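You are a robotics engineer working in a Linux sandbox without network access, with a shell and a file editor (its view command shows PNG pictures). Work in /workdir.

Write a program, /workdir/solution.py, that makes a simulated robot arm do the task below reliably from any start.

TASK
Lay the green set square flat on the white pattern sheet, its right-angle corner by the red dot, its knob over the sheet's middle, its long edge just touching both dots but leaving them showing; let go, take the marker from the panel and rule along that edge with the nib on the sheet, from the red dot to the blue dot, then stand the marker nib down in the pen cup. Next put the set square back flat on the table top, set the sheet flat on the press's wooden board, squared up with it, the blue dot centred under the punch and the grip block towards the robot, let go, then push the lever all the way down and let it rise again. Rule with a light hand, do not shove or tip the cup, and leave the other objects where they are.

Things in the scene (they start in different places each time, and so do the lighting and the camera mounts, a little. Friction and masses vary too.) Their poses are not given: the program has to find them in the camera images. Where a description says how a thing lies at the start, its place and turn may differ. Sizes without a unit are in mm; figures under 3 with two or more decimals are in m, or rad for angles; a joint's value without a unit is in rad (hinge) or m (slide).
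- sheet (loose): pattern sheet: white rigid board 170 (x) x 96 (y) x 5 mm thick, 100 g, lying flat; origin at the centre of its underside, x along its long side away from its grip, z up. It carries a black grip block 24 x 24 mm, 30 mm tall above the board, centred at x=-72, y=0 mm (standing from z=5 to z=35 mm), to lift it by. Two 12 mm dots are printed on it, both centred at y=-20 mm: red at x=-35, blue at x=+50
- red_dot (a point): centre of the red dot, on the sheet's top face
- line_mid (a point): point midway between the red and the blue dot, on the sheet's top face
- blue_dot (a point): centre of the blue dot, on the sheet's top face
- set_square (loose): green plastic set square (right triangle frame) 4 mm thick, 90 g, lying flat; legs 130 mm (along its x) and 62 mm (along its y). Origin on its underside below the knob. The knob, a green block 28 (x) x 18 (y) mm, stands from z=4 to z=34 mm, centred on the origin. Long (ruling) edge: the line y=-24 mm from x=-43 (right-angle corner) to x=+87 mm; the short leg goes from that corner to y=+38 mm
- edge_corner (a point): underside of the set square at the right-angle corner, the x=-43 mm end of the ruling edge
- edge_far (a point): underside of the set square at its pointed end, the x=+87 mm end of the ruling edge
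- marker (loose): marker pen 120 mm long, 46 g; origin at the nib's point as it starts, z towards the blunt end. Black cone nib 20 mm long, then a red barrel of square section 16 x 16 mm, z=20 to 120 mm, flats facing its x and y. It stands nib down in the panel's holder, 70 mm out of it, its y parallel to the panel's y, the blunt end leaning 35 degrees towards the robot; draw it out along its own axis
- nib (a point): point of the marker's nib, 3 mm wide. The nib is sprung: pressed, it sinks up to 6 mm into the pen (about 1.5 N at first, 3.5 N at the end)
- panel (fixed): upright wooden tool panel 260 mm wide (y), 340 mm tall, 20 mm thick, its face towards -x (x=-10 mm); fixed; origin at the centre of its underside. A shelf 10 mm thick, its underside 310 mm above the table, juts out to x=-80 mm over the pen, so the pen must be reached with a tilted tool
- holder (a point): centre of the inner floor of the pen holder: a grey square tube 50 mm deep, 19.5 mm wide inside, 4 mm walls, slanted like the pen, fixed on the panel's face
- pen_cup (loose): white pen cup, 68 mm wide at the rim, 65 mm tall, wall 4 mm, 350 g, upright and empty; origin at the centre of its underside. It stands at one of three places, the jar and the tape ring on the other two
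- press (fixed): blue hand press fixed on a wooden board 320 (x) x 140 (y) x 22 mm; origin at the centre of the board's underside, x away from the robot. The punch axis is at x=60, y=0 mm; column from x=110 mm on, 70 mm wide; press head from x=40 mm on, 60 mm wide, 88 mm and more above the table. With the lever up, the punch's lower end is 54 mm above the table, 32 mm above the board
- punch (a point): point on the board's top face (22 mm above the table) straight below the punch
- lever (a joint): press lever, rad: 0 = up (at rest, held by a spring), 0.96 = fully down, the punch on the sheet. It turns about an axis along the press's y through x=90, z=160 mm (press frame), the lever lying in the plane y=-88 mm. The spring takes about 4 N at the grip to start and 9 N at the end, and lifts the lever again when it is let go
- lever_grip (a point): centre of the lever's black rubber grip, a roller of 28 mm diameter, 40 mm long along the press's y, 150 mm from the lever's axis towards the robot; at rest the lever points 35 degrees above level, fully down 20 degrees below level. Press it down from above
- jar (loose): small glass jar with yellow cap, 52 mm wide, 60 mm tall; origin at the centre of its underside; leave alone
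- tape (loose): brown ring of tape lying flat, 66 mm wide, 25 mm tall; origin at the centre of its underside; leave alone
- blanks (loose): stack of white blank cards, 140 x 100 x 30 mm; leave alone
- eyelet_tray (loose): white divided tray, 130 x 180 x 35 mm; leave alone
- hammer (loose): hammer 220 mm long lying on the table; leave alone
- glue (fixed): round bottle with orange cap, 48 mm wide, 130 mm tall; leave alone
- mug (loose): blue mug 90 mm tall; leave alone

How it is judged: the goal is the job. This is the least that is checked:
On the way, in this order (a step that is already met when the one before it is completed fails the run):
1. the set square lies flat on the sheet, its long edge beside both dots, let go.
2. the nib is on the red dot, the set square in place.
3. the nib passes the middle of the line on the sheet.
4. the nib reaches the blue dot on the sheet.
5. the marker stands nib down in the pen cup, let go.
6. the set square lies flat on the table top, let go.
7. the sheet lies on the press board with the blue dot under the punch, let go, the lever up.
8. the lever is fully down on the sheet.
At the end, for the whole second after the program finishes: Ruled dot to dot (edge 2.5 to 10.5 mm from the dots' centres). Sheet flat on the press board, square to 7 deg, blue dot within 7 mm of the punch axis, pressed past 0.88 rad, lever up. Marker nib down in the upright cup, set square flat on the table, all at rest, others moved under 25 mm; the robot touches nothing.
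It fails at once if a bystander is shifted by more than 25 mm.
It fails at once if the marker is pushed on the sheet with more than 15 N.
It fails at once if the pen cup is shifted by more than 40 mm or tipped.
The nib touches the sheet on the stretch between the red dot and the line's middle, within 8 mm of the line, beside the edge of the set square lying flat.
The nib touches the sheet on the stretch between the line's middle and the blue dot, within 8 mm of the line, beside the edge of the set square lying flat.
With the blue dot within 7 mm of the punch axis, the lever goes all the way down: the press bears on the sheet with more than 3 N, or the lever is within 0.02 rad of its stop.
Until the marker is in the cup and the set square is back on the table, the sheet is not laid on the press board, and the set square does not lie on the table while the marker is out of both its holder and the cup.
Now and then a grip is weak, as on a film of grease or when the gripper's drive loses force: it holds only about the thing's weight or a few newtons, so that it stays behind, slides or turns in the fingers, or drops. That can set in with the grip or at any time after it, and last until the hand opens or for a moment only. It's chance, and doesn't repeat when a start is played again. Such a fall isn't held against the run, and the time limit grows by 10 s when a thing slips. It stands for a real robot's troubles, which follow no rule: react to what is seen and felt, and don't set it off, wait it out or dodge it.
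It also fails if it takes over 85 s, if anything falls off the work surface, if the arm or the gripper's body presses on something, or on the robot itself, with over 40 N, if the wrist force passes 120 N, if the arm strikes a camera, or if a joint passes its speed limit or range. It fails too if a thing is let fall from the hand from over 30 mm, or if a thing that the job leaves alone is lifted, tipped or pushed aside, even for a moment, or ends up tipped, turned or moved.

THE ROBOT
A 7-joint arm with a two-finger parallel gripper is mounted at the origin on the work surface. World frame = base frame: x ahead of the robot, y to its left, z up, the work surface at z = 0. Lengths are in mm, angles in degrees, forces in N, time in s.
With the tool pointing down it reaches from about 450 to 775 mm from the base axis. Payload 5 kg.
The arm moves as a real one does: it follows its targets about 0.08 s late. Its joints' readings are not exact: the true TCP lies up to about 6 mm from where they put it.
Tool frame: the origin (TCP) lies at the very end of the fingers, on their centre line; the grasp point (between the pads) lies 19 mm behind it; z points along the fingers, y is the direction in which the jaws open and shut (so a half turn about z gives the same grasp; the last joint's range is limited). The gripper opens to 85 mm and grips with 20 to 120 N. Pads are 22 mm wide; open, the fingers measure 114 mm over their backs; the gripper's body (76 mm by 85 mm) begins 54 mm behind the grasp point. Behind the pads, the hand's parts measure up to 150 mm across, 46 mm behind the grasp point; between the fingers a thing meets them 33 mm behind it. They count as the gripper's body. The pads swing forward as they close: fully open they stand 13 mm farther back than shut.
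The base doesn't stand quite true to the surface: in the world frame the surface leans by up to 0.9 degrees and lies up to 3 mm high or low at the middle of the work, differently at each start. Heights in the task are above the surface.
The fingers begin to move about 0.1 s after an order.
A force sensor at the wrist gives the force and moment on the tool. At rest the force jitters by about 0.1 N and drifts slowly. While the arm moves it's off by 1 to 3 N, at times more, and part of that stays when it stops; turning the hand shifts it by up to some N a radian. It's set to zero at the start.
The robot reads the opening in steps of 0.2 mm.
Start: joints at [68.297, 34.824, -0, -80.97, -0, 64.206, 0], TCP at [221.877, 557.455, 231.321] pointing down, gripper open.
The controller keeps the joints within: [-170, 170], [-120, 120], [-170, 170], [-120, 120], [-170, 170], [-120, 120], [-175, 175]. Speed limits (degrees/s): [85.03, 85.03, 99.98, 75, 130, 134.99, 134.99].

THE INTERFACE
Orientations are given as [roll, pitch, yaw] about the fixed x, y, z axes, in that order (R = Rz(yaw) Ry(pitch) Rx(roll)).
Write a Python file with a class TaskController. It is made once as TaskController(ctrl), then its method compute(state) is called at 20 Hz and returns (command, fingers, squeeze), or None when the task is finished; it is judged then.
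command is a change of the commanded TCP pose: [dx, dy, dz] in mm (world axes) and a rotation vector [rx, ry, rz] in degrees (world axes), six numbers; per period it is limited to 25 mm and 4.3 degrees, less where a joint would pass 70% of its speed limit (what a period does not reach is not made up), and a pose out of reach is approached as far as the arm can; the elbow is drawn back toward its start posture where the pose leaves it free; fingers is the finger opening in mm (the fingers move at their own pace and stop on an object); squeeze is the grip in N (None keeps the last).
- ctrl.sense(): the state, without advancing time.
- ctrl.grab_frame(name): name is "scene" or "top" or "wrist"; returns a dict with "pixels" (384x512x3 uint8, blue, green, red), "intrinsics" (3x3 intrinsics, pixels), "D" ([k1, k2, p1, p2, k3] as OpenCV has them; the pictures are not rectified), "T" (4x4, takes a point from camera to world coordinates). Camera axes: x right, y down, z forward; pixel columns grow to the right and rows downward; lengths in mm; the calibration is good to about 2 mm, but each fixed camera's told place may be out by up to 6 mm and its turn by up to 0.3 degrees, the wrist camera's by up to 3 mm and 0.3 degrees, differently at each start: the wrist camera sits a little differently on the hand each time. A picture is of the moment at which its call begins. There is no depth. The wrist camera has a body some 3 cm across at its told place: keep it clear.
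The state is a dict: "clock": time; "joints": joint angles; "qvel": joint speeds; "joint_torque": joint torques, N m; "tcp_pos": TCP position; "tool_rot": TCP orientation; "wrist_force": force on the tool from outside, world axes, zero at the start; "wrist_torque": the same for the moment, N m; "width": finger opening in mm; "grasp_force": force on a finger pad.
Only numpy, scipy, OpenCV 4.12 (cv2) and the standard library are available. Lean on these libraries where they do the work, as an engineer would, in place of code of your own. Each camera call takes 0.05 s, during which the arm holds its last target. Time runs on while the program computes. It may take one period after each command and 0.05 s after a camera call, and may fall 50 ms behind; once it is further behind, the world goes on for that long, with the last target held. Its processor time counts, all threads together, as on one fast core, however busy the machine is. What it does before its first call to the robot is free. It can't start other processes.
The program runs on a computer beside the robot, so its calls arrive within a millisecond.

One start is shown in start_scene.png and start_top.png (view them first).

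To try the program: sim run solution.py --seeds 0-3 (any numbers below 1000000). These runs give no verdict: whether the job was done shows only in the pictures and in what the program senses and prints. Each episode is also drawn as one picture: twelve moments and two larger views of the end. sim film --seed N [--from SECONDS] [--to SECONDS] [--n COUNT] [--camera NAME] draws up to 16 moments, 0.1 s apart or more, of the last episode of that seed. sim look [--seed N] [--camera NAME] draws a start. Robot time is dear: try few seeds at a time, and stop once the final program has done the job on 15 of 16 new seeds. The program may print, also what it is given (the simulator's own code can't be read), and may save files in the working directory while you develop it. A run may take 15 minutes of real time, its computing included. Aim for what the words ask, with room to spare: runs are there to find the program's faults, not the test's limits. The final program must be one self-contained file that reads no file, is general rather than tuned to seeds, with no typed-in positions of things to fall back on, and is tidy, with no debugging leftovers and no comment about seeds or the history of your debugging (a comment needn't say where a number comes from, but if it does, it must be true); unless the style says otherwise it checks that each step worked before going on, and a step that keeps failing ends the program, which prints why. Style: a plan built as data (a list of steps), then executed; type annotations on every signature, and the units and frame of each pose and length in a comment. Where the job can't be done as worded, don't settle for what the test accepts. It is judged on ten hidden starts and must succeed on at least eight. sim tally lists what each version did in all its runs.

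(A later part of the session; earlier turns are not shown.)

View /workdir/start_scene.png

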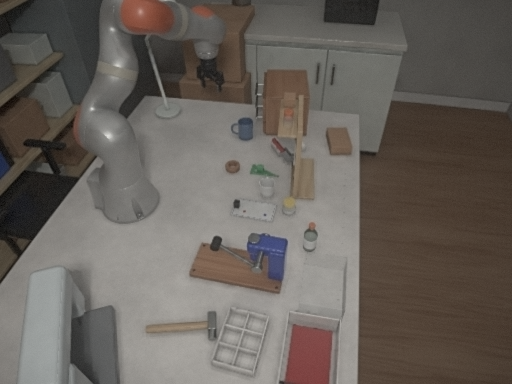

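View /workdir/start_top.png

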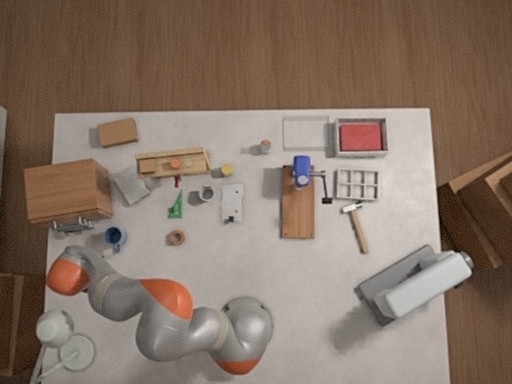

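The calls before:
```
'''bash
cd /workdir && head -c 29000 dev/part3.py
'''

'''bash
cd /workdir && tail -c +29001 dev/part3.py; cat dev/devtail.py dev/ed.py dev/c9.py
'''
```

```text

# ----------------------------------------------------------------------------------- the job

EDGE_GAP = 6.0                                   # from the dots' centres to the ruling edge, mm
NIB_GAP = 5.0                                    # from the nib's axis to the ruling edge, mm
NIB_SINK = 2.0                                   # how far the nib is pressed in once it is felt, mm
HOVER = np.array([-8, -30, 50])                  # from a dot to the nib while looking, mm, sheet frame
SQUARE_ON_SHEET = pose((0, 4 + EDGE_GAP, 5))     # sheet frame
SHEET_ON_PRESS = pose((10, 20, 22))              # press frame
MARKER_ON_PANEL = pose((-33, 0, 108), 0, -36)    # standing in the holder, panel frame
MOST_SKEW = 52.0                                 # between marker and fingers when ruling, degrees
SETTLED_LEAN = 34.0                              # of the marker left in the cup, degrees
LEVER_FORCE = 18.0                               # on the roller at its stop, twice the spring's, N
KNOB_LENGTH = 28.0                               # mm
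OPENING = 44.0                                   # of the fingers around a thing, mm
APPROACH = 55.0                                  # from a grasp back to where the hand looks first, mm


class Handle(NamedTuple):
    """How a thing is held; points are in mm in its own frame."""
    tcp: tuple[float, float, float]    # where the fingers end
    pads: tuple[float, float, float]   # middle of what the pads touch
    width: float                       # mm
    squeeze: float                     # N
    bulk: Array                        # balls [x, y, z, radius] that stand for the thing


HANDLES = {
    "set square": Handle((0, 0, 11), (0, 0, 22), 18, 28, np.array(
        [(x, -23, 2, 2) for x in np.linspace(-42, 86, 6)] + [(45, -4, 2, 2), (10, 18, 2, 2), (-42, 37, 2, 2), (-42, 7, 2, 2)])),
    "marker": Handle((0, 0, 88), (0, 0, 104), 16, 50, np.array([(0, 0, 3, 3), (0, 0, 28, 10), (0, 0, 55, 10)])),
    "sheet": Handle((GRIP_X, 0, 11), (GRIP_X, 0, 23), 24, 32, np.array(
        [(x, y, 2, 2) for x in np.linspace(-83, 83, 7) for y in np.linspace(-46, 46, 4)])),
}


def lever_grip(angle: float) -> Array:
    """Centre of the lever's roller (mm, press frame) at an angle (degrees) down from rest."""
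    slope = np.radians(35 - angle)
    return np.array([90 - 150 * np.cos(slope), -88, 160 + 150 * np.sin(slope)])


def level(at: Pose) -> Pose:
    """The pose with its lean taken out."""
    return pose(at[:3, 3], yaw_of(at))


def turned(at: Pose, pivot: Sequence[float], pitch: float, roll: float = 0) -> Pose:
    """The pose turned (degrees) about a pivot (mm, its own frame)."""
    return at @ pose(pivot, 0, pitch, roll) @ pose(np.negative(pivot))


def in_cup(floor: Array, yaw: float, lean: float) -> Pose:
    """The marker standing across a cup's floor (its middle, world, mm), leaning along a heading (degrees)."""
    return pose(floor, yaw) @ pose((-0.55 * lean, 0, 0), 0, lean)


def leaning_marker(marker: Pose) -> Obstacle:
    """What sticks out of the cup of a marker whose pose is roughly known."""
    return Obstacle(marker @ pose((0, 0, 85)), (20, 14, 38))


def needed(found: Optional[Pose], what: str) -> Pose:
    """The pose found for a thing that the job cannot do without."""
    if found is None:
        raise Fault(f"{what} is not seen where it should be")
    return found


class Job:
    """What is known of the scene, and the actions and checks that PLAN is made of."""

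    def __init__(self, ctrl: Any, arm: Arm) -> None:
        self.ctrl, self.arm = ctrl, arm
        self.at: dict[str, Pose] = {}           # world poses, as last seen or set down
        self.astray: set[str] = set()           # things that have to be looked for anew
        self.others: list[Obstacle] = []        # things to leave alone
        self.rims: list[Array] = []             # where the cup's rim is, then may be instead, mm
        self.first_views: list[View] = []       # top and scene, with the arm out of the way
        self.camera_shift = 0.0                 # of the wrist camera from its told place, mm, tool y
        self.held: Optional[str] = None
        self.as_gripped: Pose = np.eye(4)       # the held thing when the fingers closed, tool frame
        self.in_hand: Pose = np.eye(4)          # the held thing as last seen, tool frame
        self.sightings: list[Pose] = []         # of the held marker since it last moved, tool frame
        self.grip_sound = True
        self.marker_place = "holder"            # or "out" or "cup"
        self.nib_loads: list[float] = []        # at the red dot, on both halves, at the blue dot, N
        self.lever_miss = np.inf                # from where the lever stopped to its lowest, mm
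        self.lever_push = 0.0                   # of the rising lever just short of its rest, N

    # ---- looking and getting about

    def look(self, camera: str = "wrist") -> View:
        view = View(self.ctrl.grab_frame(camera))
        if camera == "wrist":
            view.camera = pose(self.camera_shift * self.arm.tool[:3, 1]) @ view.camera
        return view

    def obstacles(self, *but: str) -> list[Obstacle]:
        """Everything that stands in the hand's way, but for the groups named."""
        panel, press = self.at["panel"], self.at["press"]
        holder = panel @ MARKER_ON_PANEL
        groups = {
            "low things": [Obstacle(pose(), (2000, 2000, 28))],
            "others": self.others,
            "panel": [Obstacle(panel, (10, 133, 340)),
                      Obstacle(panel @ pose((-40, 0, 315)), (40, 133, 5)),      # shelf
                      Obstacle(panel @ pose((-38, 30, 345)), (28, 100, 25))],   # what stands on it
            "press": [Obstacle(press @ pose((100, 0, 140)), (60, 35, 52)),
                      Obstacle(press @ pose((90, -60, 160)), (15, 42, 15)),     # the lever's shaft
                      Obstacle(press @ pose(lever_grip(0), pitch=35) @ pose((70, 0, 0)), (84, 20, 14))],
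            "cup": [post(self.rims[0], 34, CUP_HEIGHT)],
            "holder": [Obstacle(holder @ pose((0, 0, 25)), (14, 14, 25))],
            "marker": {"holder": [Obstacle(holder @ pose((0, 0, 85)), (8, 8, 35))],
                       "cup": [leaning_marker(self.at["marker"])], "out": []}[self.marker_place],
        }
        return [obstacle for name, group in groups.items() if name not in but for obstacle in group]

    def balls(self) -> Array:
        """The hand and what it holds as balls, mm, tool frame."""
        if self.held is None:
            return hand_balls(self.arm.opening)
        bulk = HANDLES[self.held].bulk
        return np.r_[hand_balls(OPENING), np.c_[apply(self.in_hand, bulk[:, :3]), bulk[:, 3]]]

    def travel(self, goal: Hand) -> Action:
        """To a goal in free air, clear of everything."""
        yield from self.arm.move(*route(self.arm.target, goal, self.balls(), self.obstacles()))
        yield from self.arm.make_up()

    def roomiest(self, hands: Sequence[Hand]) -> Hand:
        """The hand with most room around it; the earlier one where it makes little difference."""
        lack = crowding(np.array(hands), self.balls(), self.obstacles())
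        return hands[int(np.argmin(lack + np.linspace(0, 30, len(hands))))]

    def approach_lack(self, hands: Array, obstacles: Sequence[Obstacle], laden: bool = False) -> Array:
        """The room (mm^2) that each of some hands lacks at worst as it comes in along its fingers."""
        balls = self.balls() if laden else hand_balls(OPENING)
        stages = np.concatenate([backed(hands, distance) for distance in np.linspace(0, APPROACH, 4)])
        return crowding(stages, balls, obstacles).reshape(4, -1).max(0)

    def viewpoint(self, thing: Pose, spot: Sequence[float]) -> Hand:
        """A free hand near a spot (mm, frame of a thing that lies flat), looking down."""
        point, yaw = apply(level(thing), spot), np.clip(yaw_of(thing), -60, 60)
        return self.roomiest([hand_at(point + (-back, 0, up), yaw, tilt) for back, up, tilt
                              in product((0, 25, -25, 50, 80, 120), (0, 30, 60), (0, -8, 10, -16, 20))])

    def two_views(self, point: Array, height: float) -> Action:
        """Wrist views of a world point (mm) from its left and right, the TCP a height (mm) above it."""
        views = []
        for side in (55, -15):
            yield from self.travel(self.viewpoint(pose(point), (-45, side, height)))
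            views.append(self.look())
        return views

    def overlook(self, name: str) -> Action:
        """A wide wrist view of where a thing was last known to be."""
        yield from self.travel(self.viewpoint(pose((*self.at[name][:2, 3], 0)), (-50, 20, 190)))
        return self.look()

    # ---- holding

    def held_pose(self) -> Pose:
        return self.arm.tool @ self.in_hand

    def hand_for(self, goal: Pose) -> Hand:
        """The hand that brings the held thing to a goal."""
        return hand_of(goal @ np.linalg.inv(self.in_hand))

    def reach_in(self, hand: Hand, *but: str) -> Action:
        """Come in along the fingers; slowly if anything but the groups named is very close."""
        tight = crowding(hand[None], self.balls(), self.obstacles("low things", *but))[0] > 0.8 * MARGIN ** 2
        yield from self.arm.move(backed(hand, 40), hand, speed=20 if tight else 140, knock=6 if tight else 12)

    def grip(self, name: str, turn: int = 0) -> Action:
        """Close on a thing, the hand turned (degrees) about the thing's z from the usual grip.

        The pads square the thing up, so that it keeps only its turn about their normal.
        """
        handle = HANDLES[name]
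        yield from self.arm.close(KNOB_LENGTH if turn % 180 else handle.width, handle.squeeze)
        loose = within(self.arm.tool, self.at[name])
        seated = pose(apply(loose, handle.pads) * (1, 0, 1), 0, heading(-loose[[2, 0], 2]), 180)
        self.as_gripped = self.in_hand = seated @ pose(yaw=-turn) @ pose(np.negative(handle.pads))
        self.held, self.grip_sound, self.sightings = name, True, []

    def see_held(self) -> None:
        """Measure how the held thing sits; it may have slid along the fingers and turned between them."""
        def search(shape: Shape, turns: range, slack: Slack) -> Optional[Pose]:
            slips = [turned(gripped @ pose((0, 0, slide)), pads, turn) for slide in range(-24, 21, 6) for turn in turns]
            return fit([view], shape, best_overlap([view], shape, [gripped] + slips, favour=0.15), slack, share=0.3)

        view, pads, gripped = self.look(), HANDLES[self.held].pads, self.arm.tool @ self.as_gripped
        if self.held == "sheet":
            seen = fit_sheet(view, gripped, Slack((1.5, 3, 4), (0.2, 6, 1.5), pads))
        elif self.held == "marker":
            seen = search(HELD_MARKER, range(-60, 61, 4), Slack((0.7, 0.1, 3), (0.05, 2, 0.2), pads))
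        else:
            seen = search(SQUARE, range(-24, 25, 8), Slack((0.7, 3, 3), (0.3, 2, 0.7), pads))
        self.in_hand = within(self.arm.tool, needed(seen, f"the held {self.held}"))
        if self.held == "marker":   # its gloss misleads now and then: take the middle of sightings that agree
            self.sightings = [sighting for sighting in self.sightings + [self.in_hand]
                              if np.linalg.norm((sighting - self.in_hand)[:3, 3]) < 7]
            self.in_hand = sorted(self.sightings, key=lambda sighting: sighting[0, 3])[len(self.sightings) // 2]

    def check_seated(self) -> None:
        """The held thing sits about as it was gripped."""
        self.see_held()
        pads, change = HANDLES[self.held].pads, within(self.as_gripped, self.in_hand)
        slide, turn = abs(apply(change, pads)[2] - pads[2]), abs(pitch_of(change))
        note("held", self.held, apply(change, pads) - pads, round(pitch_of(change), 1), self.in_hand[:3, 3])  #DEV
        if slide > 10 or turn > (12 if self.held == "marker" else 4):
            raise Fault(f"the {self.held} has slid {slide:.0f} mm and turned {turn:.0f} degrees in the fingers")

    def check_held(self) -> None:
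        """The held thing is seated, and the fingers press as they should."""
        self.check_seated()
        if self.arm.state["grasp_force"] < 0.45 * self.arm.squeeze:
            raise Fault(f"the grip on the {self.held} has gone weak")

    def centre_camera(self) -> None:
        """Correct the wrist camera's place by the held set square, which the jaws have centred."""
        self.check_held()
        off_centre = apply(self.in_hand, HANDLES["set square"].pads)[1]
        self.camera_shift -= off_centre
        self.in_hand = pose((0, -off_centre, 0)) @ self.in_hand

    def let_go(self) -> Action:
        if self.held is not None:
            self.at[self.held], self.held = self.held_pose(), None
        yield from self.arm.open(OPENING)

    def lower(self, aim: Callable[[], Hand], *heights: float) -> Action:
        """Bring the held thing down through heights (mm) above an aim, measuring it anew if the grip falters."""
        while not (yield from self.arm.move(*(raised(aim(), up) for up in heights), speed=130, knock=8, wary=True)):
            note("falter")  #DEV
            self.check_seated()

    def set_down(self, goal: Pose) -> Action:
        """Lower the held thing until it bears on something at a goal, let go and draw back."""
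        yield from self.lower(lambda: self.hand_for(goal), 5)
        hand = raised(self.arm.target, -5)
        yield from self.arm.feel_down(13, 9, 3)   # in a weak grip it lands unfelt, sliding up the fingers
        note("touch", self.arm.target - hand)  #DEV
        yield from self.let_go()
        yield from self.arm.move(backed(hand, APPROACH))

    def block_grasps(self, name: str, at: Pose, turn: int = 0) -> tuple[Array, Array]:
        """Hands at a range of tilts on the knob or grip block, turned (degrees), and a cost (mm^2) for each."""
        tilts, block = np.r_[-16:8, 8:37:2], (at if lean_of(at) > 3 else level(at)) @ pose(HANDLES[name].tcp, turn)
        hands = np.array([hand_of(block @ pose((tilt / 7, 0, abs(tilt) / 6), 0, -tilt, 180)) for tilt in tilts])
        return hands, self.approach_lack(hands, self.obstacles("low things")) + np.abs(tilts) + 250 * (turn != 0)

    def grip_block(self, name: str, goal: Optional[Pose]) -> Action:
        """Grip the knob or grip block, if possible in a way that suits a goal too; returns whether it does."""
        grasps = {turn: self.block_grasps(name, self.at[name], turn) for turn in ((0,) if name == "sheet" else (0, 90, -90))}
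        turn = min(grasps, key=lambda trial: grasps[trial][1].min())
        hands, cost = grasps[turn]
        cost_there = 0 * cost if goal is None else self.block_grasps(name, goal)[1]
        suits = turn == 0 and (cost + cost_there).min() < cost.min() + cost_there.min() + 100
        choice = int(np.argmin(cost + cost_there * suits))
        note("tilt", hands[choice], np.r_[cost[choice], cost_there[choice], cost.min(), (cost + cost_there).min()], turn, suits)  #DEV
        yield from self.travel(backed(hands[choice], APPROACH))
        self.astray.add(name)
        view, guess = self.look(), self.at[name]
        seen = fit_sheet(view, guess, KNOWN) if name == "sheet" else fit([view], SQUARE, guess, KNOWN)
        self.at[name] = needed(seen, f"the {name}")
        yield from self.reach_in(self.block_grasps(name, self.at[name], turn)[0][choice])
        yield from self.grip(name, turn)
        self.astray.discard(name)
        return suits

    def put_down_as_it_hangs(self) -> Action:
        """Lower the badly held set square onto the nearest place fit for it, or the sheet where it is."""
        if self.held == "set square":
            hang = 25.0   # how far it hangs lower than as gripped, mm
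            with suppress(Fault):
                self.see_held()
                hang = -apply(within(self.as_gripped, self.in_hand), HANDLES[self.held].bulk[:, :3])[:, 2].min()
            self.in_hand = self.as_gripped
            places = (self.at["set square"], self.at["sheet"] @ SQUARE_ON_SHEET, self.free_place())
            hand = min(map(self.hand_for, places), key=lambda trial: np.linalg.norm(trial - self.arm.target))
            yield from self.travel(backed(raised(hand, max(hang, 0)), APPROACH))
            yield from self.arm.move(raised(hand, max(hang, 0) + 6), speed=120)
            yield from self.arm.feel_down(max(hang, 0) + 12, 12, 9)
        else:
            over_board = within(self.at["press"], self.held_pose())[1, 3] < 70
            floor = self.at["press"][2, 3] + 22 if over_board else self.at["sheet"][2, 3]
            yield from self.arm.feel_down(max(apply(self.held_pose(), (GRIP_X, 0, 0))[2] - floor, 0) + 5, 15, 9)

    def recover(self) -> Action:
        """After a fault: get clear with an empty hand, or with the marker if it is out and still held."""
        name, self.grip_sound = self.held, False
        yield from self.arm.rest(3)
        if name is not None and self.arm.grip_width is None:
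            if np.linalg.norm(within(self.at[name], self.held_pose())[:3, 3]) > 60:   # else it stayed behind
                self.at[name] = self.held_pose()
                self.astray.add(name)
            self.held = None
        elif name == "marker" and self.marker_place == "out":
            yield from self.arm.move(raised(self.arm.target, max(0, 55 - self.held_pose()[2, 3])), speed=120)
            return
        elif name in ("set square", "sheet"):
            yield from self.put_down_as_it_hangs()
            self.astray.add(name)
        yield from self.let_go()
        yield from self.arm.move(backed(self.arm.target, 40))

    # ---- survey

    def survey(self) -> Action:
        """Find everything from afar, then look closer at the panel and the set square."""
        top, scene = self.first_views or (self.look("top"), self.look("scene"))
        barrel = spot_marker(top, scene, 90)
        self.at = {"set square": spot_square(top), "sheet": spot_sheet(top), "press": spot_press(top)}
        self.rims = spot_cup(top, scene, self.at["press"], barrel)
        self.others = ([post(jar.mean(0), 30, 60) for jar in patches(top, YELLOW, 60)[:1]]
                       + [post(tape.mean(0), 35, 25) for tape in patches(top, WOOD, 25)
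                          if np.abs(np.ptp(tape[:, :2], axis=0) - 66).max() < 16])
        note("others", [o.centre[:2, 3] for o in self.others])  #DEV
        self.first_views = [top, scene]

        yield from self.arm.move(hand_at(barrel + (-112, 0, 35), 5, 10))
        yield from self.arm.make_up()
        view = self.look()
        self.arm.opening = OPENING
        behind = pose((-apply(MARKER_ON_PANEL, (0, 0, 90))[0], 0, 0))
        panels = [pose(point, yaw) @ behind for yaw in range(-24, 25, 4) for point in grid((*barrel[:2], 0), 16, 8)]
        panel = fit([view], PANEL, best_overlap([view], PANEL, panels), Slack((10, 10, 4), (0.5, 0.5, 5)))
        self.at["panel"] = level(needed(panel, "the panel"))
        self.at["marker"] = self.at["panel"] @ MARKER_ON_PANEL
        square = fit([view], SQUARE, self.at["set square"], ROUGH, share=0.4)
        if square is not None:   # the top camera is out by about as much for everything
            error = pose(square[:3, 3] - self.at["set square"][:3, 3])
            self.at.update({"set square": square, "sheet": error @ self.at["sheet"], "press": error @ self.at["press"]})
            self.rims = [apply(error, rim) for rim in self.rims]
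            self.others = [other._replace(centre=error @ other.centre) for other in self.others]
        self.at["home"] = self.at["set square"]

    # ---- the set square

    def find_square(self) -> Action:
        """Look for the set square, which may have come to lie aslant on something."""
        view = yield from self.overlook("set square")
        rough = spot_square(view if view.blobs(GREEN, 800) else self.look("scene"))
        views = yield from self.two_views(rough[:3, 3], 110)
        slants = [turned(pose((0, 0, up)) @ level(rough), (0, 0, 0), pitch, roll)
                  for up, pitch, roll in product((0, 10, 20, 35), range(-30, 31, 15), range(-30, 31, 15))]
        guess = best_overlap(views, SQUARE, [rough] + slants, favour=0.05)
        seen = needed(fit(views, SQUARE, guess, Slack((10, 10, 10), (10, 10, 10))), "the set square")
        self.at["set square"] = seen
        self.astray.discard("set square")

    def free_place(self) -> Pose:
        """A pose for the held set square on bare table near where it lay, with room for the hand."""
        top, home = self.first_views[0], self.at["home"]
        places = [pose(point, yaw) for yaw in (yaw_of(home), 0, 30) for point in grid(home[:3, 3], 140, 20)]
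        hands = np.array([self.hand_for(place) for place in places])
        obstacles = self.obstacles("low things") + [Obstacle(self.at["sheet"], (85, 70, 10))]
        regrips = np.array([hand_at(apply(place, HANDLES["set square"].tcp), yaw_of(place), 4) for place in places])
        lack = self.approach_lack(hands, obstacles, laden=True) + self.approach_lack(regrips, obstacles)
        covered = clutter(top, np.array([apply(place, HANDLES["set square"].bulk[:, :3]) for place in places]))
        cost = lack + 300 * covered.sum(1) + 0.4 * np.linalg.norm(regrips - hand_at(home[:3, 3], yaw_of(home)), axis=1)
        note("place", hands[cost.argmin()], np.r_[lack[cost.argmin()], cost.min()])  #DEV
        return places[int(cost.argmin())]

    def lift_square(self, goal: Optional[Pose] = None) -> Action:
        """Take the set square from wherever it is; returns whether the grip suits a goal."""
        if "set square" in self.astray:
            yield from self.find_square()
        suits = yield from self.grip_block("set square", goal)
        yield from self.arm.move(raised(self.arm.target, 8), backed(self.arm.target, APPROACH), speed=180)
        return suits

    def take_square(self) -> Action:
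        """Take the set square for the sheet.  If the marker overhangs it, it is first moved out from under."""
        if self.marker_place == "out":
            yield from self.stand_marker_in_cup(for_good=False)
            self.check_marker_in_cup()
        if "sheet" in self.astray:
            yield from self.find_sheet()
        goal = level(self.at["sheet"]) @ SQUARE_ON_SHEET
        if not (yield from self.lift_square(goal)):
            yield from self.put_square_on_table()
            yield from self.lift_square(goal)

    def lay_square_on_sheet(self) -> Action:
        yield from self.travel(self.roomiest([
            self.hand_for(level(self.at["sheet"]) @ SQUARE_ON_SHEET @ pose((-back, 35, up)))
            for back, up in product((30, 15, 0), (55, 85))]))
        self.check_seated()
        self.see_sheet(self.look(), ROUGH)
        goal = level(self.at["sheet"]) @ SQUARE_ON_SHEET
        yield from self.arm.move(raised(self.hand_for(goal), self.held_pose()[2, 3] - goal[2, 3] - 8))
        yield from self.set_down(goal)
        yield from self.travel(self.viewpoint(self.at["sheet"], (-25, -5, 85)))

    def check_square_on_line(self) -> None:
        view = self.look()
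        self.astray.add("set square")
        self.at["sheet"] = sheet = needed(fit_sheet(view, self.at["sheet"], KNOWN), "one of the dots")
        guess = pose((*self.at["set square"][:2, 3], sheet[2, 3] + 5), yaw_of(self.at["set square"]))
        square = needed(fit([view], SQUARE, guess, Slack((4, 4, 0.5), (0.3, 0.3, 3))), "the set square")
        self.at["set square"] = square
        self.astray.discard("set square")
        gaps = -24 - apply(within(square, sheet), [RED_DOT, BLUE_DOT])[:, 1]
        note("gaps", gaps, within(sheet, square)[:3, 3])  #DEV
        if np.abs(gaps - EDGE_GAP).max() > 2 or abs(within(sheet, square)[0, 3]) > 6:
            raise Fault(f"the set square is off, its edge {gaps[0]:.1f} and {gaps[1]:.1f} mm from the dots' centres")

    def put_square_on_table(self) -> Action:
        place = self.free_place()
        yield from self.travel(backed(self.hand_for(place), APPROACH))
        self.check_seated()
        yield from self.set_down(place)

    def square_out_of_the_way(self) -> bool:
        """Whether the set square lies flat on the table, clear of the sheet and of its way to the press."""
        square = within(self.at["sheet"], self.at["set square"])
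        return lean_of(square) < 5 and square[2, 3] < 12 and apply(square, HANDLES["set square"].bulk[:, :3])[:, 1].min() > 60

    def put_square_back(self) -> Action:
        """Take the set square off the sheet, unless a slip has already left it well placed."""
        if "set square" in self.astray:
            yield from self.find_square()
        if not self.square_out_of_the_way():
            yield from self.lift_square()
            self.check_held()
            yield from self.put_square_on_table()

    def check_square_on_table(self) -> None:
        self.astray.add("set square")
        seen = fit([self.look()], SQUARE, level(self.at["set square"]), Slack((4, 4, 2), (2, 2, 3)))
        self.at["set square"] = needed(seen, "the set square")
        if not self.square_out_of_the_way():
            raise Fault("the set square does not lie flat on the table")
        self.astray.discard("set square")

    # ---- the marker

    def marker_skew(self) -> float:
        """Angle from the fingers to the held marker, degrees; positive with the nib towards the camera."""
        return heading(-self.in_hand[[2, 0], 2])

    def find_marker(self) -> Action:
        """Look for the marker, which may be in the cup or lying anywhere."""
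        def barrels(view: View) -> list[Array]:
            return [patch for patch in patches(view, FAINT_RED, 10) if 35 < np.linalg.norm(np.ptp(patch, axis=0)) < 170]

        def darkness_at(z: float) -> float:
            across = apply(marker, [(0, -13, z), (0, 0, z), (0, 13, z)])
            greys = np.array([read(view.grey, view.project(across)) for view in views])
            return float(np.nansum(greys[:, [0, 2]].min(1) - greys[:, 1]))

        if self.marker_place == "cup":
            middle = self.rims[0] + (0, 0, 10)
        else:
            found = (barrels((yield from self.overlook("marker")))
                     or barrels(self.look("scene")) or barrels(self.look("top")))
            if not found:
                raise Fault("the marker is not in sight")
            middle = found[0].mean(0)
        views = yield from self.two_views(middle, 85)
        self.marker_place, middle, centre = "out", spot_marker(*views, -20), (0, 0, 75)
        slants = [pose(middle, yaw, -lean) @ pose(np.negative(centre))
                  for yaw in range(-180, 180, 12) for lean in ((90,) if middle[2] < 24 else (14, 24, 34, 45, 60, 75, 90))]
        slack = Slack((8, 8, 8), (8, 4, 2), centre)
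        marker = needed(fit(views, MARKER, best_overlap(views, MARKER, slants), slack, share=0.35), "the marker")
        if lean_of(marker) > 55 and darkness_at(134) + darkness_at(140) > darkness_at(16) + darkness_at(10):
            marker = needed(fit(views, MARKER, turned(marker, centre, 180), slack, share=0.35), "the marker")
        self.at["marker"] = marker
        if np.linalg.norm(marker[:2, 3] - self.rims[0][:2]) < 40 and lean_of(marker) < 55:
            self.marker_place = "cup"

    def marker_grasps(self, marker: Pose) -> tuple[Array, Array]:
        """Hands on the barrel, and a cost (mm^2) for each: room lacking and skew to the marker."""
        lean, towards_nib = lean_of(marker), heading(-marker[:, 2])
        point = apply(marker, HANDLES["marker"].tcp)
        tilts = min(lean, 48) - np.arange(0, 85, 4)
        hands = np.array([hand_at(point, wrap(towards_nib + 90 - 90 * way), way * tilt)
                          for way in (1, -1) for tilt in tilts])
        skews = np.r_[lean - tilts, 1.4 * (lean - tilts)]   # the second way the nib points out of the camera's sight
        blocks = [Obstacle(self.at[name] @ pose(HANDLES[name].pads), (12, 10, 12)) for name in ("set square", "sheet")]
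        lack = self.approach_lack(hands, self.obstacles("low things", "marker", *(["cup"] if lean < 50 else [])) + blocks)
        twist = np.abs(hands[:, 3] - heading(point) / 2)
        return hands, lack + 0.15 * skews ** 2 + 0.5 * twist + 1e4 * (twist > 135)

    def see_marker(self, views: Sequence[View]) -> None:
        """Measure the marker just before it is gripped."""
        pads = HANDLES["marker"].pads
        if self.marker_place != "holder":
            self.astray.add("marker")
            seen = fit(views, MARKER, self.at["marker"], Slack((2, 4, 4), (3, 1, 1), pads), share=0.45)
            self.at["marker"] = needed(seen, "the marker")
            self.astray.discard("marker")
            return
        seen = fit(views, HOLSTERED, self.at["marker"], Slack((4, 4, 4), (0.1, 1, 0.1), pads), share=0.35)
        if seen is None and "untouched marker" in self.at:
```

```text
        self.marker_place = "out"
            self.astray.add("marker")
        seen = needed(seen, "the marker")
        # Once handled it may lean sideways; the jaws are to bring it back to where it first stood.
        aside = within(self.at.setdefault("untouched marker", seen), seen)[1, 3]
        self.at["marker"] = seen @ pose((0, -aside, 0))

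    def pick_marker(self) -> Action:
        """Take the marker out of the holder or the cup, or up from where it lies."""
        if self.marker_place == "holder":
            self.at["marker"] = self.at["panel"] @ MARKER_ON_PANEL
        elif "marker" in self.astray or lean_of(self.at["marker"]) < 55:
            yield from self.find_marker()
        hands, cost = self.marker_grasps(self.at["marker"])
        choice = int(cost.argmin())
        note("mgrasp", self.marker_place, hands[choice], round(cost.min()))  #DEV
        before, views, place = backed(hands[choice], APPROACH + 5), [], self.marker_place
        if place == "holder":
            yield from self.travel(self.roomiest([before + hand_at(apply(pose(yaw=before[3]), (0, -65, up)), 0, -less)
                                                  for less in range(0, 21, 4) for up in (-20, 0)]))
            views.append(self.look())
        yield from self.travel(before)
        views.append(self.look())
        self.see_marker(views)
        marker = self.at["marker"]
        hand = self.marker_grasps(marker)[0][choice]

        if place == "out":
            yield from self.reach_in(raised(hand, 12))
            yield from self.arm.feel_down(22, 14, 3)
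            yield from self.arm.move(raised(self.arm.target, 4))
            yield from self.grip("marker")
            yield from self.arm.move(raised(self.arm.target, 55), speed=150)
            return
        yield from self.reach_in(hand, "marker", "cup")
        yield from self.grip("marker")
        outwards = hand_at(marker[:3, 2])
        yield from self.arm.move(hand + 18 * outwards, speed=100, knock=12)
        try:
            self.check_held()
        except Fault:
            yield from self.arm.move(hand + 3 * outwards, speed=60, knock=12)
            raise
        yield from self.arm.move(hand + 40 * outwards, speed=130, knock=12)
        self.marker_place = "out"
        yield from self.arm.move(hand + (72 if place == "holder" else 95) * outwards, speed=130)

    def take_marker(self) -> Action:
        """Get a grip on the marker that is fit for ruling; the cup holds it while a poor one is changed."""
        for _ in range(4):
            if self.held is None:
                yield from self.pick_marker()
            if self.grip_sound and -15 < self.marker_skew() <= MOST_SKEW:
                return
            if self.grip_sound and abs(self.marker_skew()) > MOST_SKEW:
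                yield from self.lay_marker_handy()
            else:
                yield from self.stand_marker_in_cup(for_good=False)
                self.check_marker_in_cup()
        raise Fault("the marker cannot be gripped along its length")

    def nib_on(self, point: Array) -> Hand:
        """The hand with the nib on a point (mm, sheet frame), the marker leaning along the line if it must."""
        sheet, leans = level(self.at["sheet"]), np.arange(-21, 34, 3)
        ends = [np.array([self.hand_for(sheet @ pose(dot, pitch=lean)) for lean in leans])
                for dot in (RED_DOT - (25, 0, 0), BLUE_DOT)]
        lack = sum(crowding(hands, self.balls(), self.obstacles("low things")) for hands in ends)
        cost = lack + 0.3 * leans ** 2 + 0.1 * ends[0][:, 4] ** 2
        return self.hand_for(sheet @ pose(point, pitch=leans[cost.argmin()]))

    def bring_marker_to_sheet(self) -> Action:
        """Hold the marker beside the red dot: both dots show, and the barrel does not mirror the green."""
        hand = self.nib_on(RED_DOT + HOVER)
        hand[:2] += tool_axes(hand)[:2, 0] * self.in_hand[0, 3]
        yield from self.travel(hand)

    def rule_line(self) -> Action:
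        arm, square = self.arm, within(self.at["sheet"], self.at["set square"])
        line = apply(np.linalg.inv(square), [RED_DOT, BLUE_DOT])   # mm, set square frame
        line[:, 0] += (-1.5, 1.5)
        line[:, 1] = -24 - NIB_GAP
        first, last = apply(square, line)
        yield from self.lower(lambda: self.nib_on(first), 42, 8)
        start, end = self.nib_on(first), self.nib_on(last)
        free = (yield from arm.rest(6))[2]
        if not (yield from arm.feel_down(20, 9, 0.9, periods=2)):
            raise Fault("the nib was not felt to meet the sheet")
        height = arm.target[2] - start[2] - NIB_SINK
        note("sink", round(height, 1))  #DEV
        yield from arm.move(raised(start, height))
        at_red = (yield from arm.rest(4))[2] - free
        self.look()  #DEV

        loads = []
        for hand in trajectory([start, end], 40):
            yield from arm.step(raised(hand, height))
            loads.append(arm.force[2] - free)
            if loads[-1] > 5:   # the nib's spring is at its end
                height += 0.5
        pressed = (yield from arm.rest(6))[2]
        self.look()  #DEV
        yield from arm.move(raised(end, height + 10), speed=40)
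        at_blue = pressed - (yield from arm.rest(4))[2]
        self.nib_loads = [at_red, *map(np.median, np.array_split(loads, 2)), at_blue]
        note("nib", np.array(self.nib_loads), round(max(loads), 1))  #DEV
        yield from arm.move(self.nib_on(BLUE_DOT + HOVER))

    def check_line_ruled(self) -> None:
        """The nib bore on the sheet all the way and is still where it was in the hand."""
        nib = self.in_hand[:3, 3]
        self.see_held()
        note("nibshift", self.in_hand[:3, 3] - nib)  #DEV
        if min(self.nib_loads) < 0.5 or abs(self.in_hand[0, 3] - nib[0]) > 7:
            raise Fault("the nib did not stay on the line")

    def lay_marker_handy(self) -> Action:
        """Lay the marker on bare table so that the arm can grip it with less skew."""
        home, way, options = self.at["home"][:3, 3], np.sign(self.marker_skew()), []
        for point, yaw in product(grid((home + self.at["sheet"][:3, 3]) / 2 + (0, 0, 8), 200, 40), range(-120, 121, 30)):
            lying = pose(point, yaw, -90 * way) @ pose((0, 0, -88))
            options.append((lying, self.hand_for(lying), hand_at(point, heading(-lying[:, 2]), 46)))
        places, hands, regrips = (np.array(column) for column in zip(*options))
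        obstacles = self.obstacles("low things") + [Obstacle(self.at["sheet"], (85, 48, 35))]

        def cost(trials: Array) -> Array:
            return self.approach_lack(trials, obstacles) + np.abs(trials[:, 3]) + 1e4 * (np.abs(trials[:, 3]) > 125)

        covered = clutter(self.first_views[0], np.array([apply(place, np.outer((0, 40, 80, 120), (0, 0, 1))) for place in places]))
        choice = int(np.argmin(cost(hands) + cost(regrips) + 300 * covered.sum(1)))
        note("handy", hands[choice], regrips[choice])  #DEV
        yield from self.travel(raised(hands[choice], 45))
        yield from self.set_down(places[choice])

    def cup_pose(self, for_good: bool) -> Pose:
        """The marker on the cup's floor, leaning so that it settles where it suits the later grasps."""
        floor = self.rims[0] - (0, 0, CUP_DEPTH)
        options = list(product(range(-120, 121, 20), (-26, -18, -10, 10, 18, 26)))
        places = [in_cup(floor, yaw, lean) for yaw, lean in options]
        hands = np.array([self.hand_for(place) for place in places])
        outwards = np.array([hand_at(place[:3, 2]) for place in places])
        obstacles = self.obstacles("cup", "low things")
        lack = np.max([crowding(hands + out * outwards, self.balls(), obstacles) for out in (0, 30, 60, 92)], axis=0)
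        sheet = level(self.at["sheet"])
        later = np.array([hand_at(apply(sheet, (x, y, z)), yaw_of(sheet), -6)
                          for x, y in ((0, 10), (GRIP_X, 0)) for z in (15, 45)])

        @cache
        def trouble(yaw: float, way: float) -> float:
            settled = in_cup(floor, yaw, way * SETTLED_LEAN)
            if for_good:
                return crowding(later, hand_balls(OPENING), [leaning_marker(settled)]).max()
            return 3 * self.marker_grasps(settled)[1].min()

        cost = 2 * lack + np.abs(hands[:, 3:]).sum(1) + [trouble(yaw, np.sign(lean)) for yaw, lean in options]
        note("cuppose", hands[cost.argmin()], round(lack[cost.argmin()]), round(cost.min()))  #DEV
        return places[int(cost.argmin())]

    def see_cup(self) -> None:
        """Measure the rim below the held marker; if there is none, turn to the next likeliest place."""
        rims = grid(self.rims[0], 27, 1.5)
        scores = rim_score(self.look(), rims)
        note("rim", round(float(scores.max()), 2), rims[scores.argmax()] - self.rims[0])  #DEV
        if scores.max() > 0.35:
            self.rims = [rims[scores.argmax()]]
        elif len(self.rims) > 1 and self.marker_skew() > -15:   # beyond that skew the hand hides the cup
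            self.rims.append(self.rims.pop(0))
            raise Fault("the pen cup is not seen where it should be")

    def stand_marker_in_cup(self, for_good: bool = True) -> Action:
        """Stand the marker in the cup from wherever it is, for good or to be gripped anew."""
        if self.held is None:
            yield from self.pick_marker()
        if not self.grip_sound:
            with suppress(Fault):   # if it cannot be made out, the last sight of it has to do
                self.see_held()
        if abs(self.marker_skew()) > MOST_SKEW + 15:
            yield from self.lay_marker_handy()
            yield from self.pick_marker()
        place, rim = self.cup_pose(for_good), self.rims[0]
        yield from self.travel(self.hand_for(place @ pose((0, 0, 92))))
        with suppress(Fault):
            self.see_held()
        self.see_cup()
        place = pose(self.rims[0] - rim) @ place
        above, inside, home = (self.hand_for(place @ pose((0, 0, out))) for out in (80, 8, 0))
        yield from self.arm.move(above)
        self.marker_place = "cup"
        yield from self.arm.move(inside, speed=140, knock=8)
        yield from self.arm.feel_down(18, 16, 1.0, periods=2)
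        note("touch", self.arm.target - home)  #DEV
        yield from self.let_go()
        yield from self.arm.rest(3)
        yield from self.arm.move(backed(home, 80), speed=200)
        if abs(home[4]) > 28:
            yield from self.travel(self.viewpoint(pose(self.rims[0]), (-35, 20, 95)))

    def check_marker_in_cup(self) -> None:
        """The barrel shows through the cup's mouth; the side on which it shows is the way it leans."""
        view, rim = self.look(), self.rims[0]
        for patch in patches(view, FAINT_RED, rim[2] + 10):
            if np.ptp(patch, axis=0).max() > 14 and np.linalg.norm((patch - rim)[:, :2], axis=1).min() < 26:
                self.at["marker"] = in_cup(rim - (0, 0, CUP_DEPTH), heading(patch.mean(0) - rim), SETTLED_LEAN)
                note("incup", patch.mean(0) - rim)  #DEV
                return
        self.marker_place = "out"
        raise Fault("the marker is not seen in the cup")

    # ---- the sheet and the press

    def see_sheet(self, view: View, slack: Slack) -> None:
        """Measure the lying sheet."""
        self.astray.add("sheet")
        self.at["sheet"] = needed(fit_sheet(view, level(self.at["sheet"]), slack), "the sheet")
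        self.astray.discard("sheet")

    def find_sheet(self) -> Action:
        """Look for the sheet, which may have come to lie with one side on the board."""
        wide = Slack((25, 25, 20), (6, 6, 10))
        yield from self.travel(self.viewpoint(self.at["sheet"], (-80, 15, 90)))
        try:
            self.see_sheet(self.look(), wide)
        except Fault:
            self.at["sheet"] = spot_sheet((yield from self.overlook("sheet")))
            yield from self.travel(self.viewpoint(self.at["sheet"], (-80, 15, 110)))
            self.see_sheet(self.look(), wide)

    def measure_press(self) -> Action:
        yield from self.travel(self.viewpoint(self.at["press"], (-140, 30, 125)))
        self.at["press"] = needed(fit([self.look()], BOARD, self.at["press"], ROUGH, share=0.75), "the press")

    def take_sheet(self) -> Action:
        """Lift the sheet to just above the board's level.

        If it lies so near the robot that the hand has to lean its camera towards the press's
        head, it is first laid on the near end of the board and gripped anew.
        """
        def lift() -> Action:
            yield from self.arm.move(raised(self.arm.target, max(goal[2, 3] - self.at["sheet"][2, 3], 0) + 12), speed=120)

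        if "sheet" in self.astray:
            yield from self.find_sheet()
        goal = level(self.at["press"]) @ SHEET_ON_PRESS
        if not (yield from self.grip_block("sheet", goal)):
            yield from lift()
            self.check_held()
            yield from self.carry_sheet(goal @ pose((-25, 0, 0)))
            yield from self.grip_block("sheet", goal)
        yield from lift()

    def carry_sheet(self, goal: Pose) -> Action:
        """Bring the sheet over the board from the side, below the punch, and set it down at a goal."""
        over = level(self.at["press"]) @ SHEET_ON_PRESS @ pose((-25, 0, 12))
        stops = [over @ pose((0, 115, 0)), over] if within(over, self.held_pose())[1, 3] > 140 else [over]
        for stop in stops:
            arrived = False
            while not arrived:
                way = route(self.arm.target, self.hand_for(stop), self.balls(), self.obstacles("low things"), rise=False)
                arrived = yield from self.arm.move(*way, speed=160, knock=12, wary=True)
                yield from self.arm.make_up()
                self.check_seated()
        yield from self.set_down(goal)

    def lay_sheet_on_press(self) -> Action:
        yield from self.carry_sheet(level(self.at["press"]) @ SHEET_ON_PRESS)

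    def check_sheet_on_press(self) -> None:
        self.see_sheet(self.look(), KNOWN)
        sheet = within(self.at["press"], self.at["sheet"])
        miss = np.linalg.norm((apply(sheet, BLUE_DOT) - apply(SHEET_ON_PRESS, BLUE_DOT))[:2])
        note("punch", apply(sheet, BLUE_DOT), round(yaw_of(sheet), 1))  #DEV
        if miss > 3.5 or abs(yaw_of(sheet)) > 3:
            raise Fault(f"the blue dot lies {miss:.1f} mm off the punch, the sheet {yaw_of(sheet):.1f} degrees askew")

    def work_lever(self) -> Action:
        """Push the roller down its arc with the shut fingers until it stops, then follow it up.

        While the lever is steep the finger tips draw towards the robot over the rubber: friction
        the other way would jam it.
        """
        def on_roller(angle: float) -> Hand:
            ahead = np.interp(angle, (0, 24), (6, -4))   # of the roller's centre, mm
            return hand_at(apply(press, lever_grip(angle) + (ahead, 0, 14)), yaw_of(press))

        arm, press = self.arm, level(self.at["press"])
        arm.opening = 4.0
        yield from self.travel(raised(on_roller(-4), 18))
        self.look()  #DEV
        free = arm.force[2]
        yield from arm.move(*map(on_roller, range(-4, 53, 4)), speed=110)
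        self.look()  #DEV
        stopped = yield from arm.feel(on_roller(61), 9, LEVER_FORCE, free=free)
        self.lever_miss = arm.target[2] - on_roller(55)[2] if stopped else np.inf
        force = yield from arm.rest(0 + 1)  #DEV
        yield from arm.rest(6)
        yield from arm.move(*map(on_roller, range(52, 3, -4)), speed=140)
        pushed = (yield from arm.rest(2))[2]
        yield from arm.move(on_roller(-4), raised(on_roller(-4), 30), speed=90)
        self.lever_push = pushed - (yield from arm.rest(4))[2]
        note("lever", round(self.lever_miss, 1), force, round(self.lever_push, 1))  #DEV
        self.look()  #DEV

    def check_lever_worked(self) -> None:
        if not -12 < self.lever_miss < 6:
            raise Fault("the lever was not felt to stop at the end of its travel")
        if self.lever_push < 1.5:
            raise Fault("the lever was not felt to rise again")


# ---------------------------------------------------------------------------------- the plan

class Step(NamedTuple):
    name: str
    action: Optional[Callable[[Job], Action]]   # raises Fault if it cannot be carried out
    check: Optional[Callable[[Job], None]]      # raises Fault if the result is not right
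    resume: Optional[str] = None                # the step to go back to after a fault; else this one


PLAN = [
    Step("survey the table", Job.survey, None),
    Step("take the set square", Job.take_square, Job.centre_camera),
    Step("lay the set square on the sheet", Job.lay_square_on_sheet, Job.check_square_on_line, "take the set square"),
    Step("take the marker", Job.take_marker, Job.check_held),
    Step("bring the marker to the sheet", Job.bring_marker_to_sheet, Job.check_held, "take the marker"),
    Step("see that the set square is still in place", None, Job.check_square_on_line, "take the set square"),
    Step("rule the line", Job.rule_line, Job.check_line_ruled, "take the marker"),
    Step("stand the marker in the cup", Job.stand_marker_in_cup, Job.check_marker_in_cup),
    Step("put the set square back", Job.put_square_back, Job.check_square_on_table),
    Step("measure the press", Job.measure_press, None),
    Step("take the sheet", Job.take_sheet, Job.check_held),
    Step("lay the sheet on the press", Job.lay_sheet_on_press, Job.check_sheet_on_press, "take the sheet"),
    Step("work the lever", Job.work_lever, Job.check_lever_worked),
]
MOST_FAULTS = 6   # of one step, before the program gives up


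def execute(plan: Sequence[Step], job: Job) -> Action:
    """Carry out and check the steps in turn, going back after a fault."""
    names = [step.name for step in plan]
    faults = dict.fromkeys(names, 0)
    index = 0
    while index < len(plan):
        step = plan[index]
        note("step", step.name)  #DEV
        try:
            if step.action is not None:
                yield from step.action(job)
            if step.check is not None:
                step.check(job)
            index += 1
        except Fault as fault:
            faults[step.name] += 1
            print(f"{job.arm.state['clock']:.1f} s, {step.name}: {fault}")
            note("FAULT", fault)  #DEV
            if faults[step.name] >= MOST_FAULTS:
                print(f"Giving up: '{step.name}' failed {MOST_FAULTS} times.")
                return
            for _ in range(2):   # the held thing may slip again on the way
                with suppress(Fault):
                    yield from job.recover()
                    break
            index = names.index(step.resume or step.name)
    print("Done.")


class TaskController:
    """Runs PLAN, one command per call."""

    def __init__(self, ctrl: Any) -> None:
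        self.arm = Arm(ctrl.sense())
        self.job = Job(ctrl, self.arm)
        self.commands = execute(PLAN, self.job)

    def compute(self, state: dict[str, Any]) -> Optional[Command]:
        self.arm.state = state
        return next(self.commands, None)

import pickle, traceback
np.set_printoptions(precision=1,suppress=True,linewidth=220)
LOG=dict(states=[],frames=[],notes=[]); NOW=[0]
def P6(T): return np.r_[T[:3,3],Rotation.from_matrix(T[:3,:3]).as_euler('xyz',degrees=True)]
def note(k,*a):
    if k=='fit':
        nm=[n for n,v in globals().items() if v is a[1]]; nm=nm[0] if nm else 'MARKER'
        LOG['notes'].append((len(LOG['frames'])-1,nm,a[2],len(a[0]))); a=(nm,P6(a[2]),int(a[3]),a[4])
    elif k=='dots': a=(P6(a[1]),a[2])
    elif k=='nodots': a=()
    elif k=='cup': a=[np.r_[r[0]*10,r[1][:2]] for r in a[0]]
    elif k=='route':
        if a[1]<30: return
        a=(a[0].round().tolist(),round(a[1]))
    LOG.setdefault('text',[]).append((NOW[0],k,a))
class Spy:
    def __init__(s,c): s.c=c
    def sense(s): return s.c.sense()
    def grab_frame(s,n):
        f=s.c.grab_frame(n); LOG['frames'].append((NOW[0],n,f,LOG['states'][-1][0])); return f
Base=TaskController
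class TaskController(Base):
    def __init__(s,c): Base.__init__(s,Spy(c))
    def compute(s,st):
        NOW[0]=st['clock']; LOG['states'].append((st,s.arm.target,s.arm.grip_width,s.arm.squeeze))
        try: r=Base.compute(s,st)
        except Exception: print(traceback.format_exc()); r=None
        j=s.job
        if 'panel' in j.at and 'marker' in j.at and not (s.arm.opening==4 and abs(within(j.at['press'],s.arm.tool)[1,3]+88)<3):
            B=hand_balls(st['width']); B[-1,3]=15; C=apply(s.arm.tool,B[:,:3])
            for oi,o in enumerate(j.obstacles('low things')):
                x,y,z=(np.abs((C-o.centre[:3,3])@o.centre[:3,:3])-o.half).T
                sd=np.hypot(x.clip(0),y.clip(0))+np.maximum(x,y).clip(max=0)-o.radius
                g=np.hypot(sd.clip(0),z.clip(0))+np.maximum(sd,z).clip(max=0)-B[:,3]
                for nm,v in(('cam',g[-1]),('body',g[6:-1].min())):
                    if v<LOG.get(nm,(99,))[0]: LOG[nm]=(round(float(v)),round(st['clock'],1),o.half)
        if r is None: print('gaps cam',LOG.get('cam'),'body',LOG.get('body'))
        if r is not None and 'inject' in globals(): r=inject(s,st,r)
        if r is None or (st['clock']>84 and len(LOG['states'])%60==0) or np.linalg.norm(st['wrist_force'])>38:
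            pickle.dump(LOG,open('/workdir/data/run.pkl','wb'))
        T=LOG.get('text',[]); 
        with open('/workdir/data/run.txt','a') as f:
            for t,k,a in T[LOG.get('n',0):]: print(f'{t:.2f}',k,*a,file=f)
        LOG['n']=len(T)
        return r
import re
def sub(path,a,b):
    s=open(path).read(); assert s.count(a)==1,(s.count(a),a); open(path,'w').write(s.replace(a,b))
def fn(path,name,new):
    "replace a top-level def/class"
    s=open(path).read(); m=re.search(r'^(def|class) %s\b.*?(?=^\n\n\S|\Z)'%name,s,re.S|re.M); assert m,name
    open(path,'w').write(s[:m.start()]+new.strip('\n')+'\n'+s[m.end():])
def meth(path,name,new):
    s=open(path).read(); m=re.search(r'^    def %s\(.*?(?=^\n    (def|@|#) ?|^\n\n\S|\Z)'%name,s,re.S|re.M); assert m,name
    open(path,'w').write(s[:m.start()]+new.strip('\n')+'\n'+s[m.end():])
from t1 import *
import glob
ims=[]
for fn in sorted(glob.glob('../data/keep/run_*.pkl')):
    L=pickle.load(open(fn,'rb'))
    for j,nm,at,k in L['notes']:
        t,n,f,st=L['frames'][j]
        if nm=='HELD_MARKER' and any(x in fn for x in('_20','_12','_29','_1.')):
            v=View(f); im=cv2.resize(f['pixels'][165:300,170:270],None,fx=2,fy=2,interpolation=cv2.INTER_CUBIC)
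            for q in v.project(apply(at,outline(v,HELD_MARKER,at)[0])): cv2.circle(im,tuple(np.rint((q-(170,165))*2+.5).astype(int)),0,(0,255,255),-1)
            cv2.putText(im,f'{fn[17:-4]} {t:.1f}',(2,14),0,.5,(0,255,255),1)
            ims.append(im)
cv2.imwrite('../pics/a.png',tile(ims,9))
```

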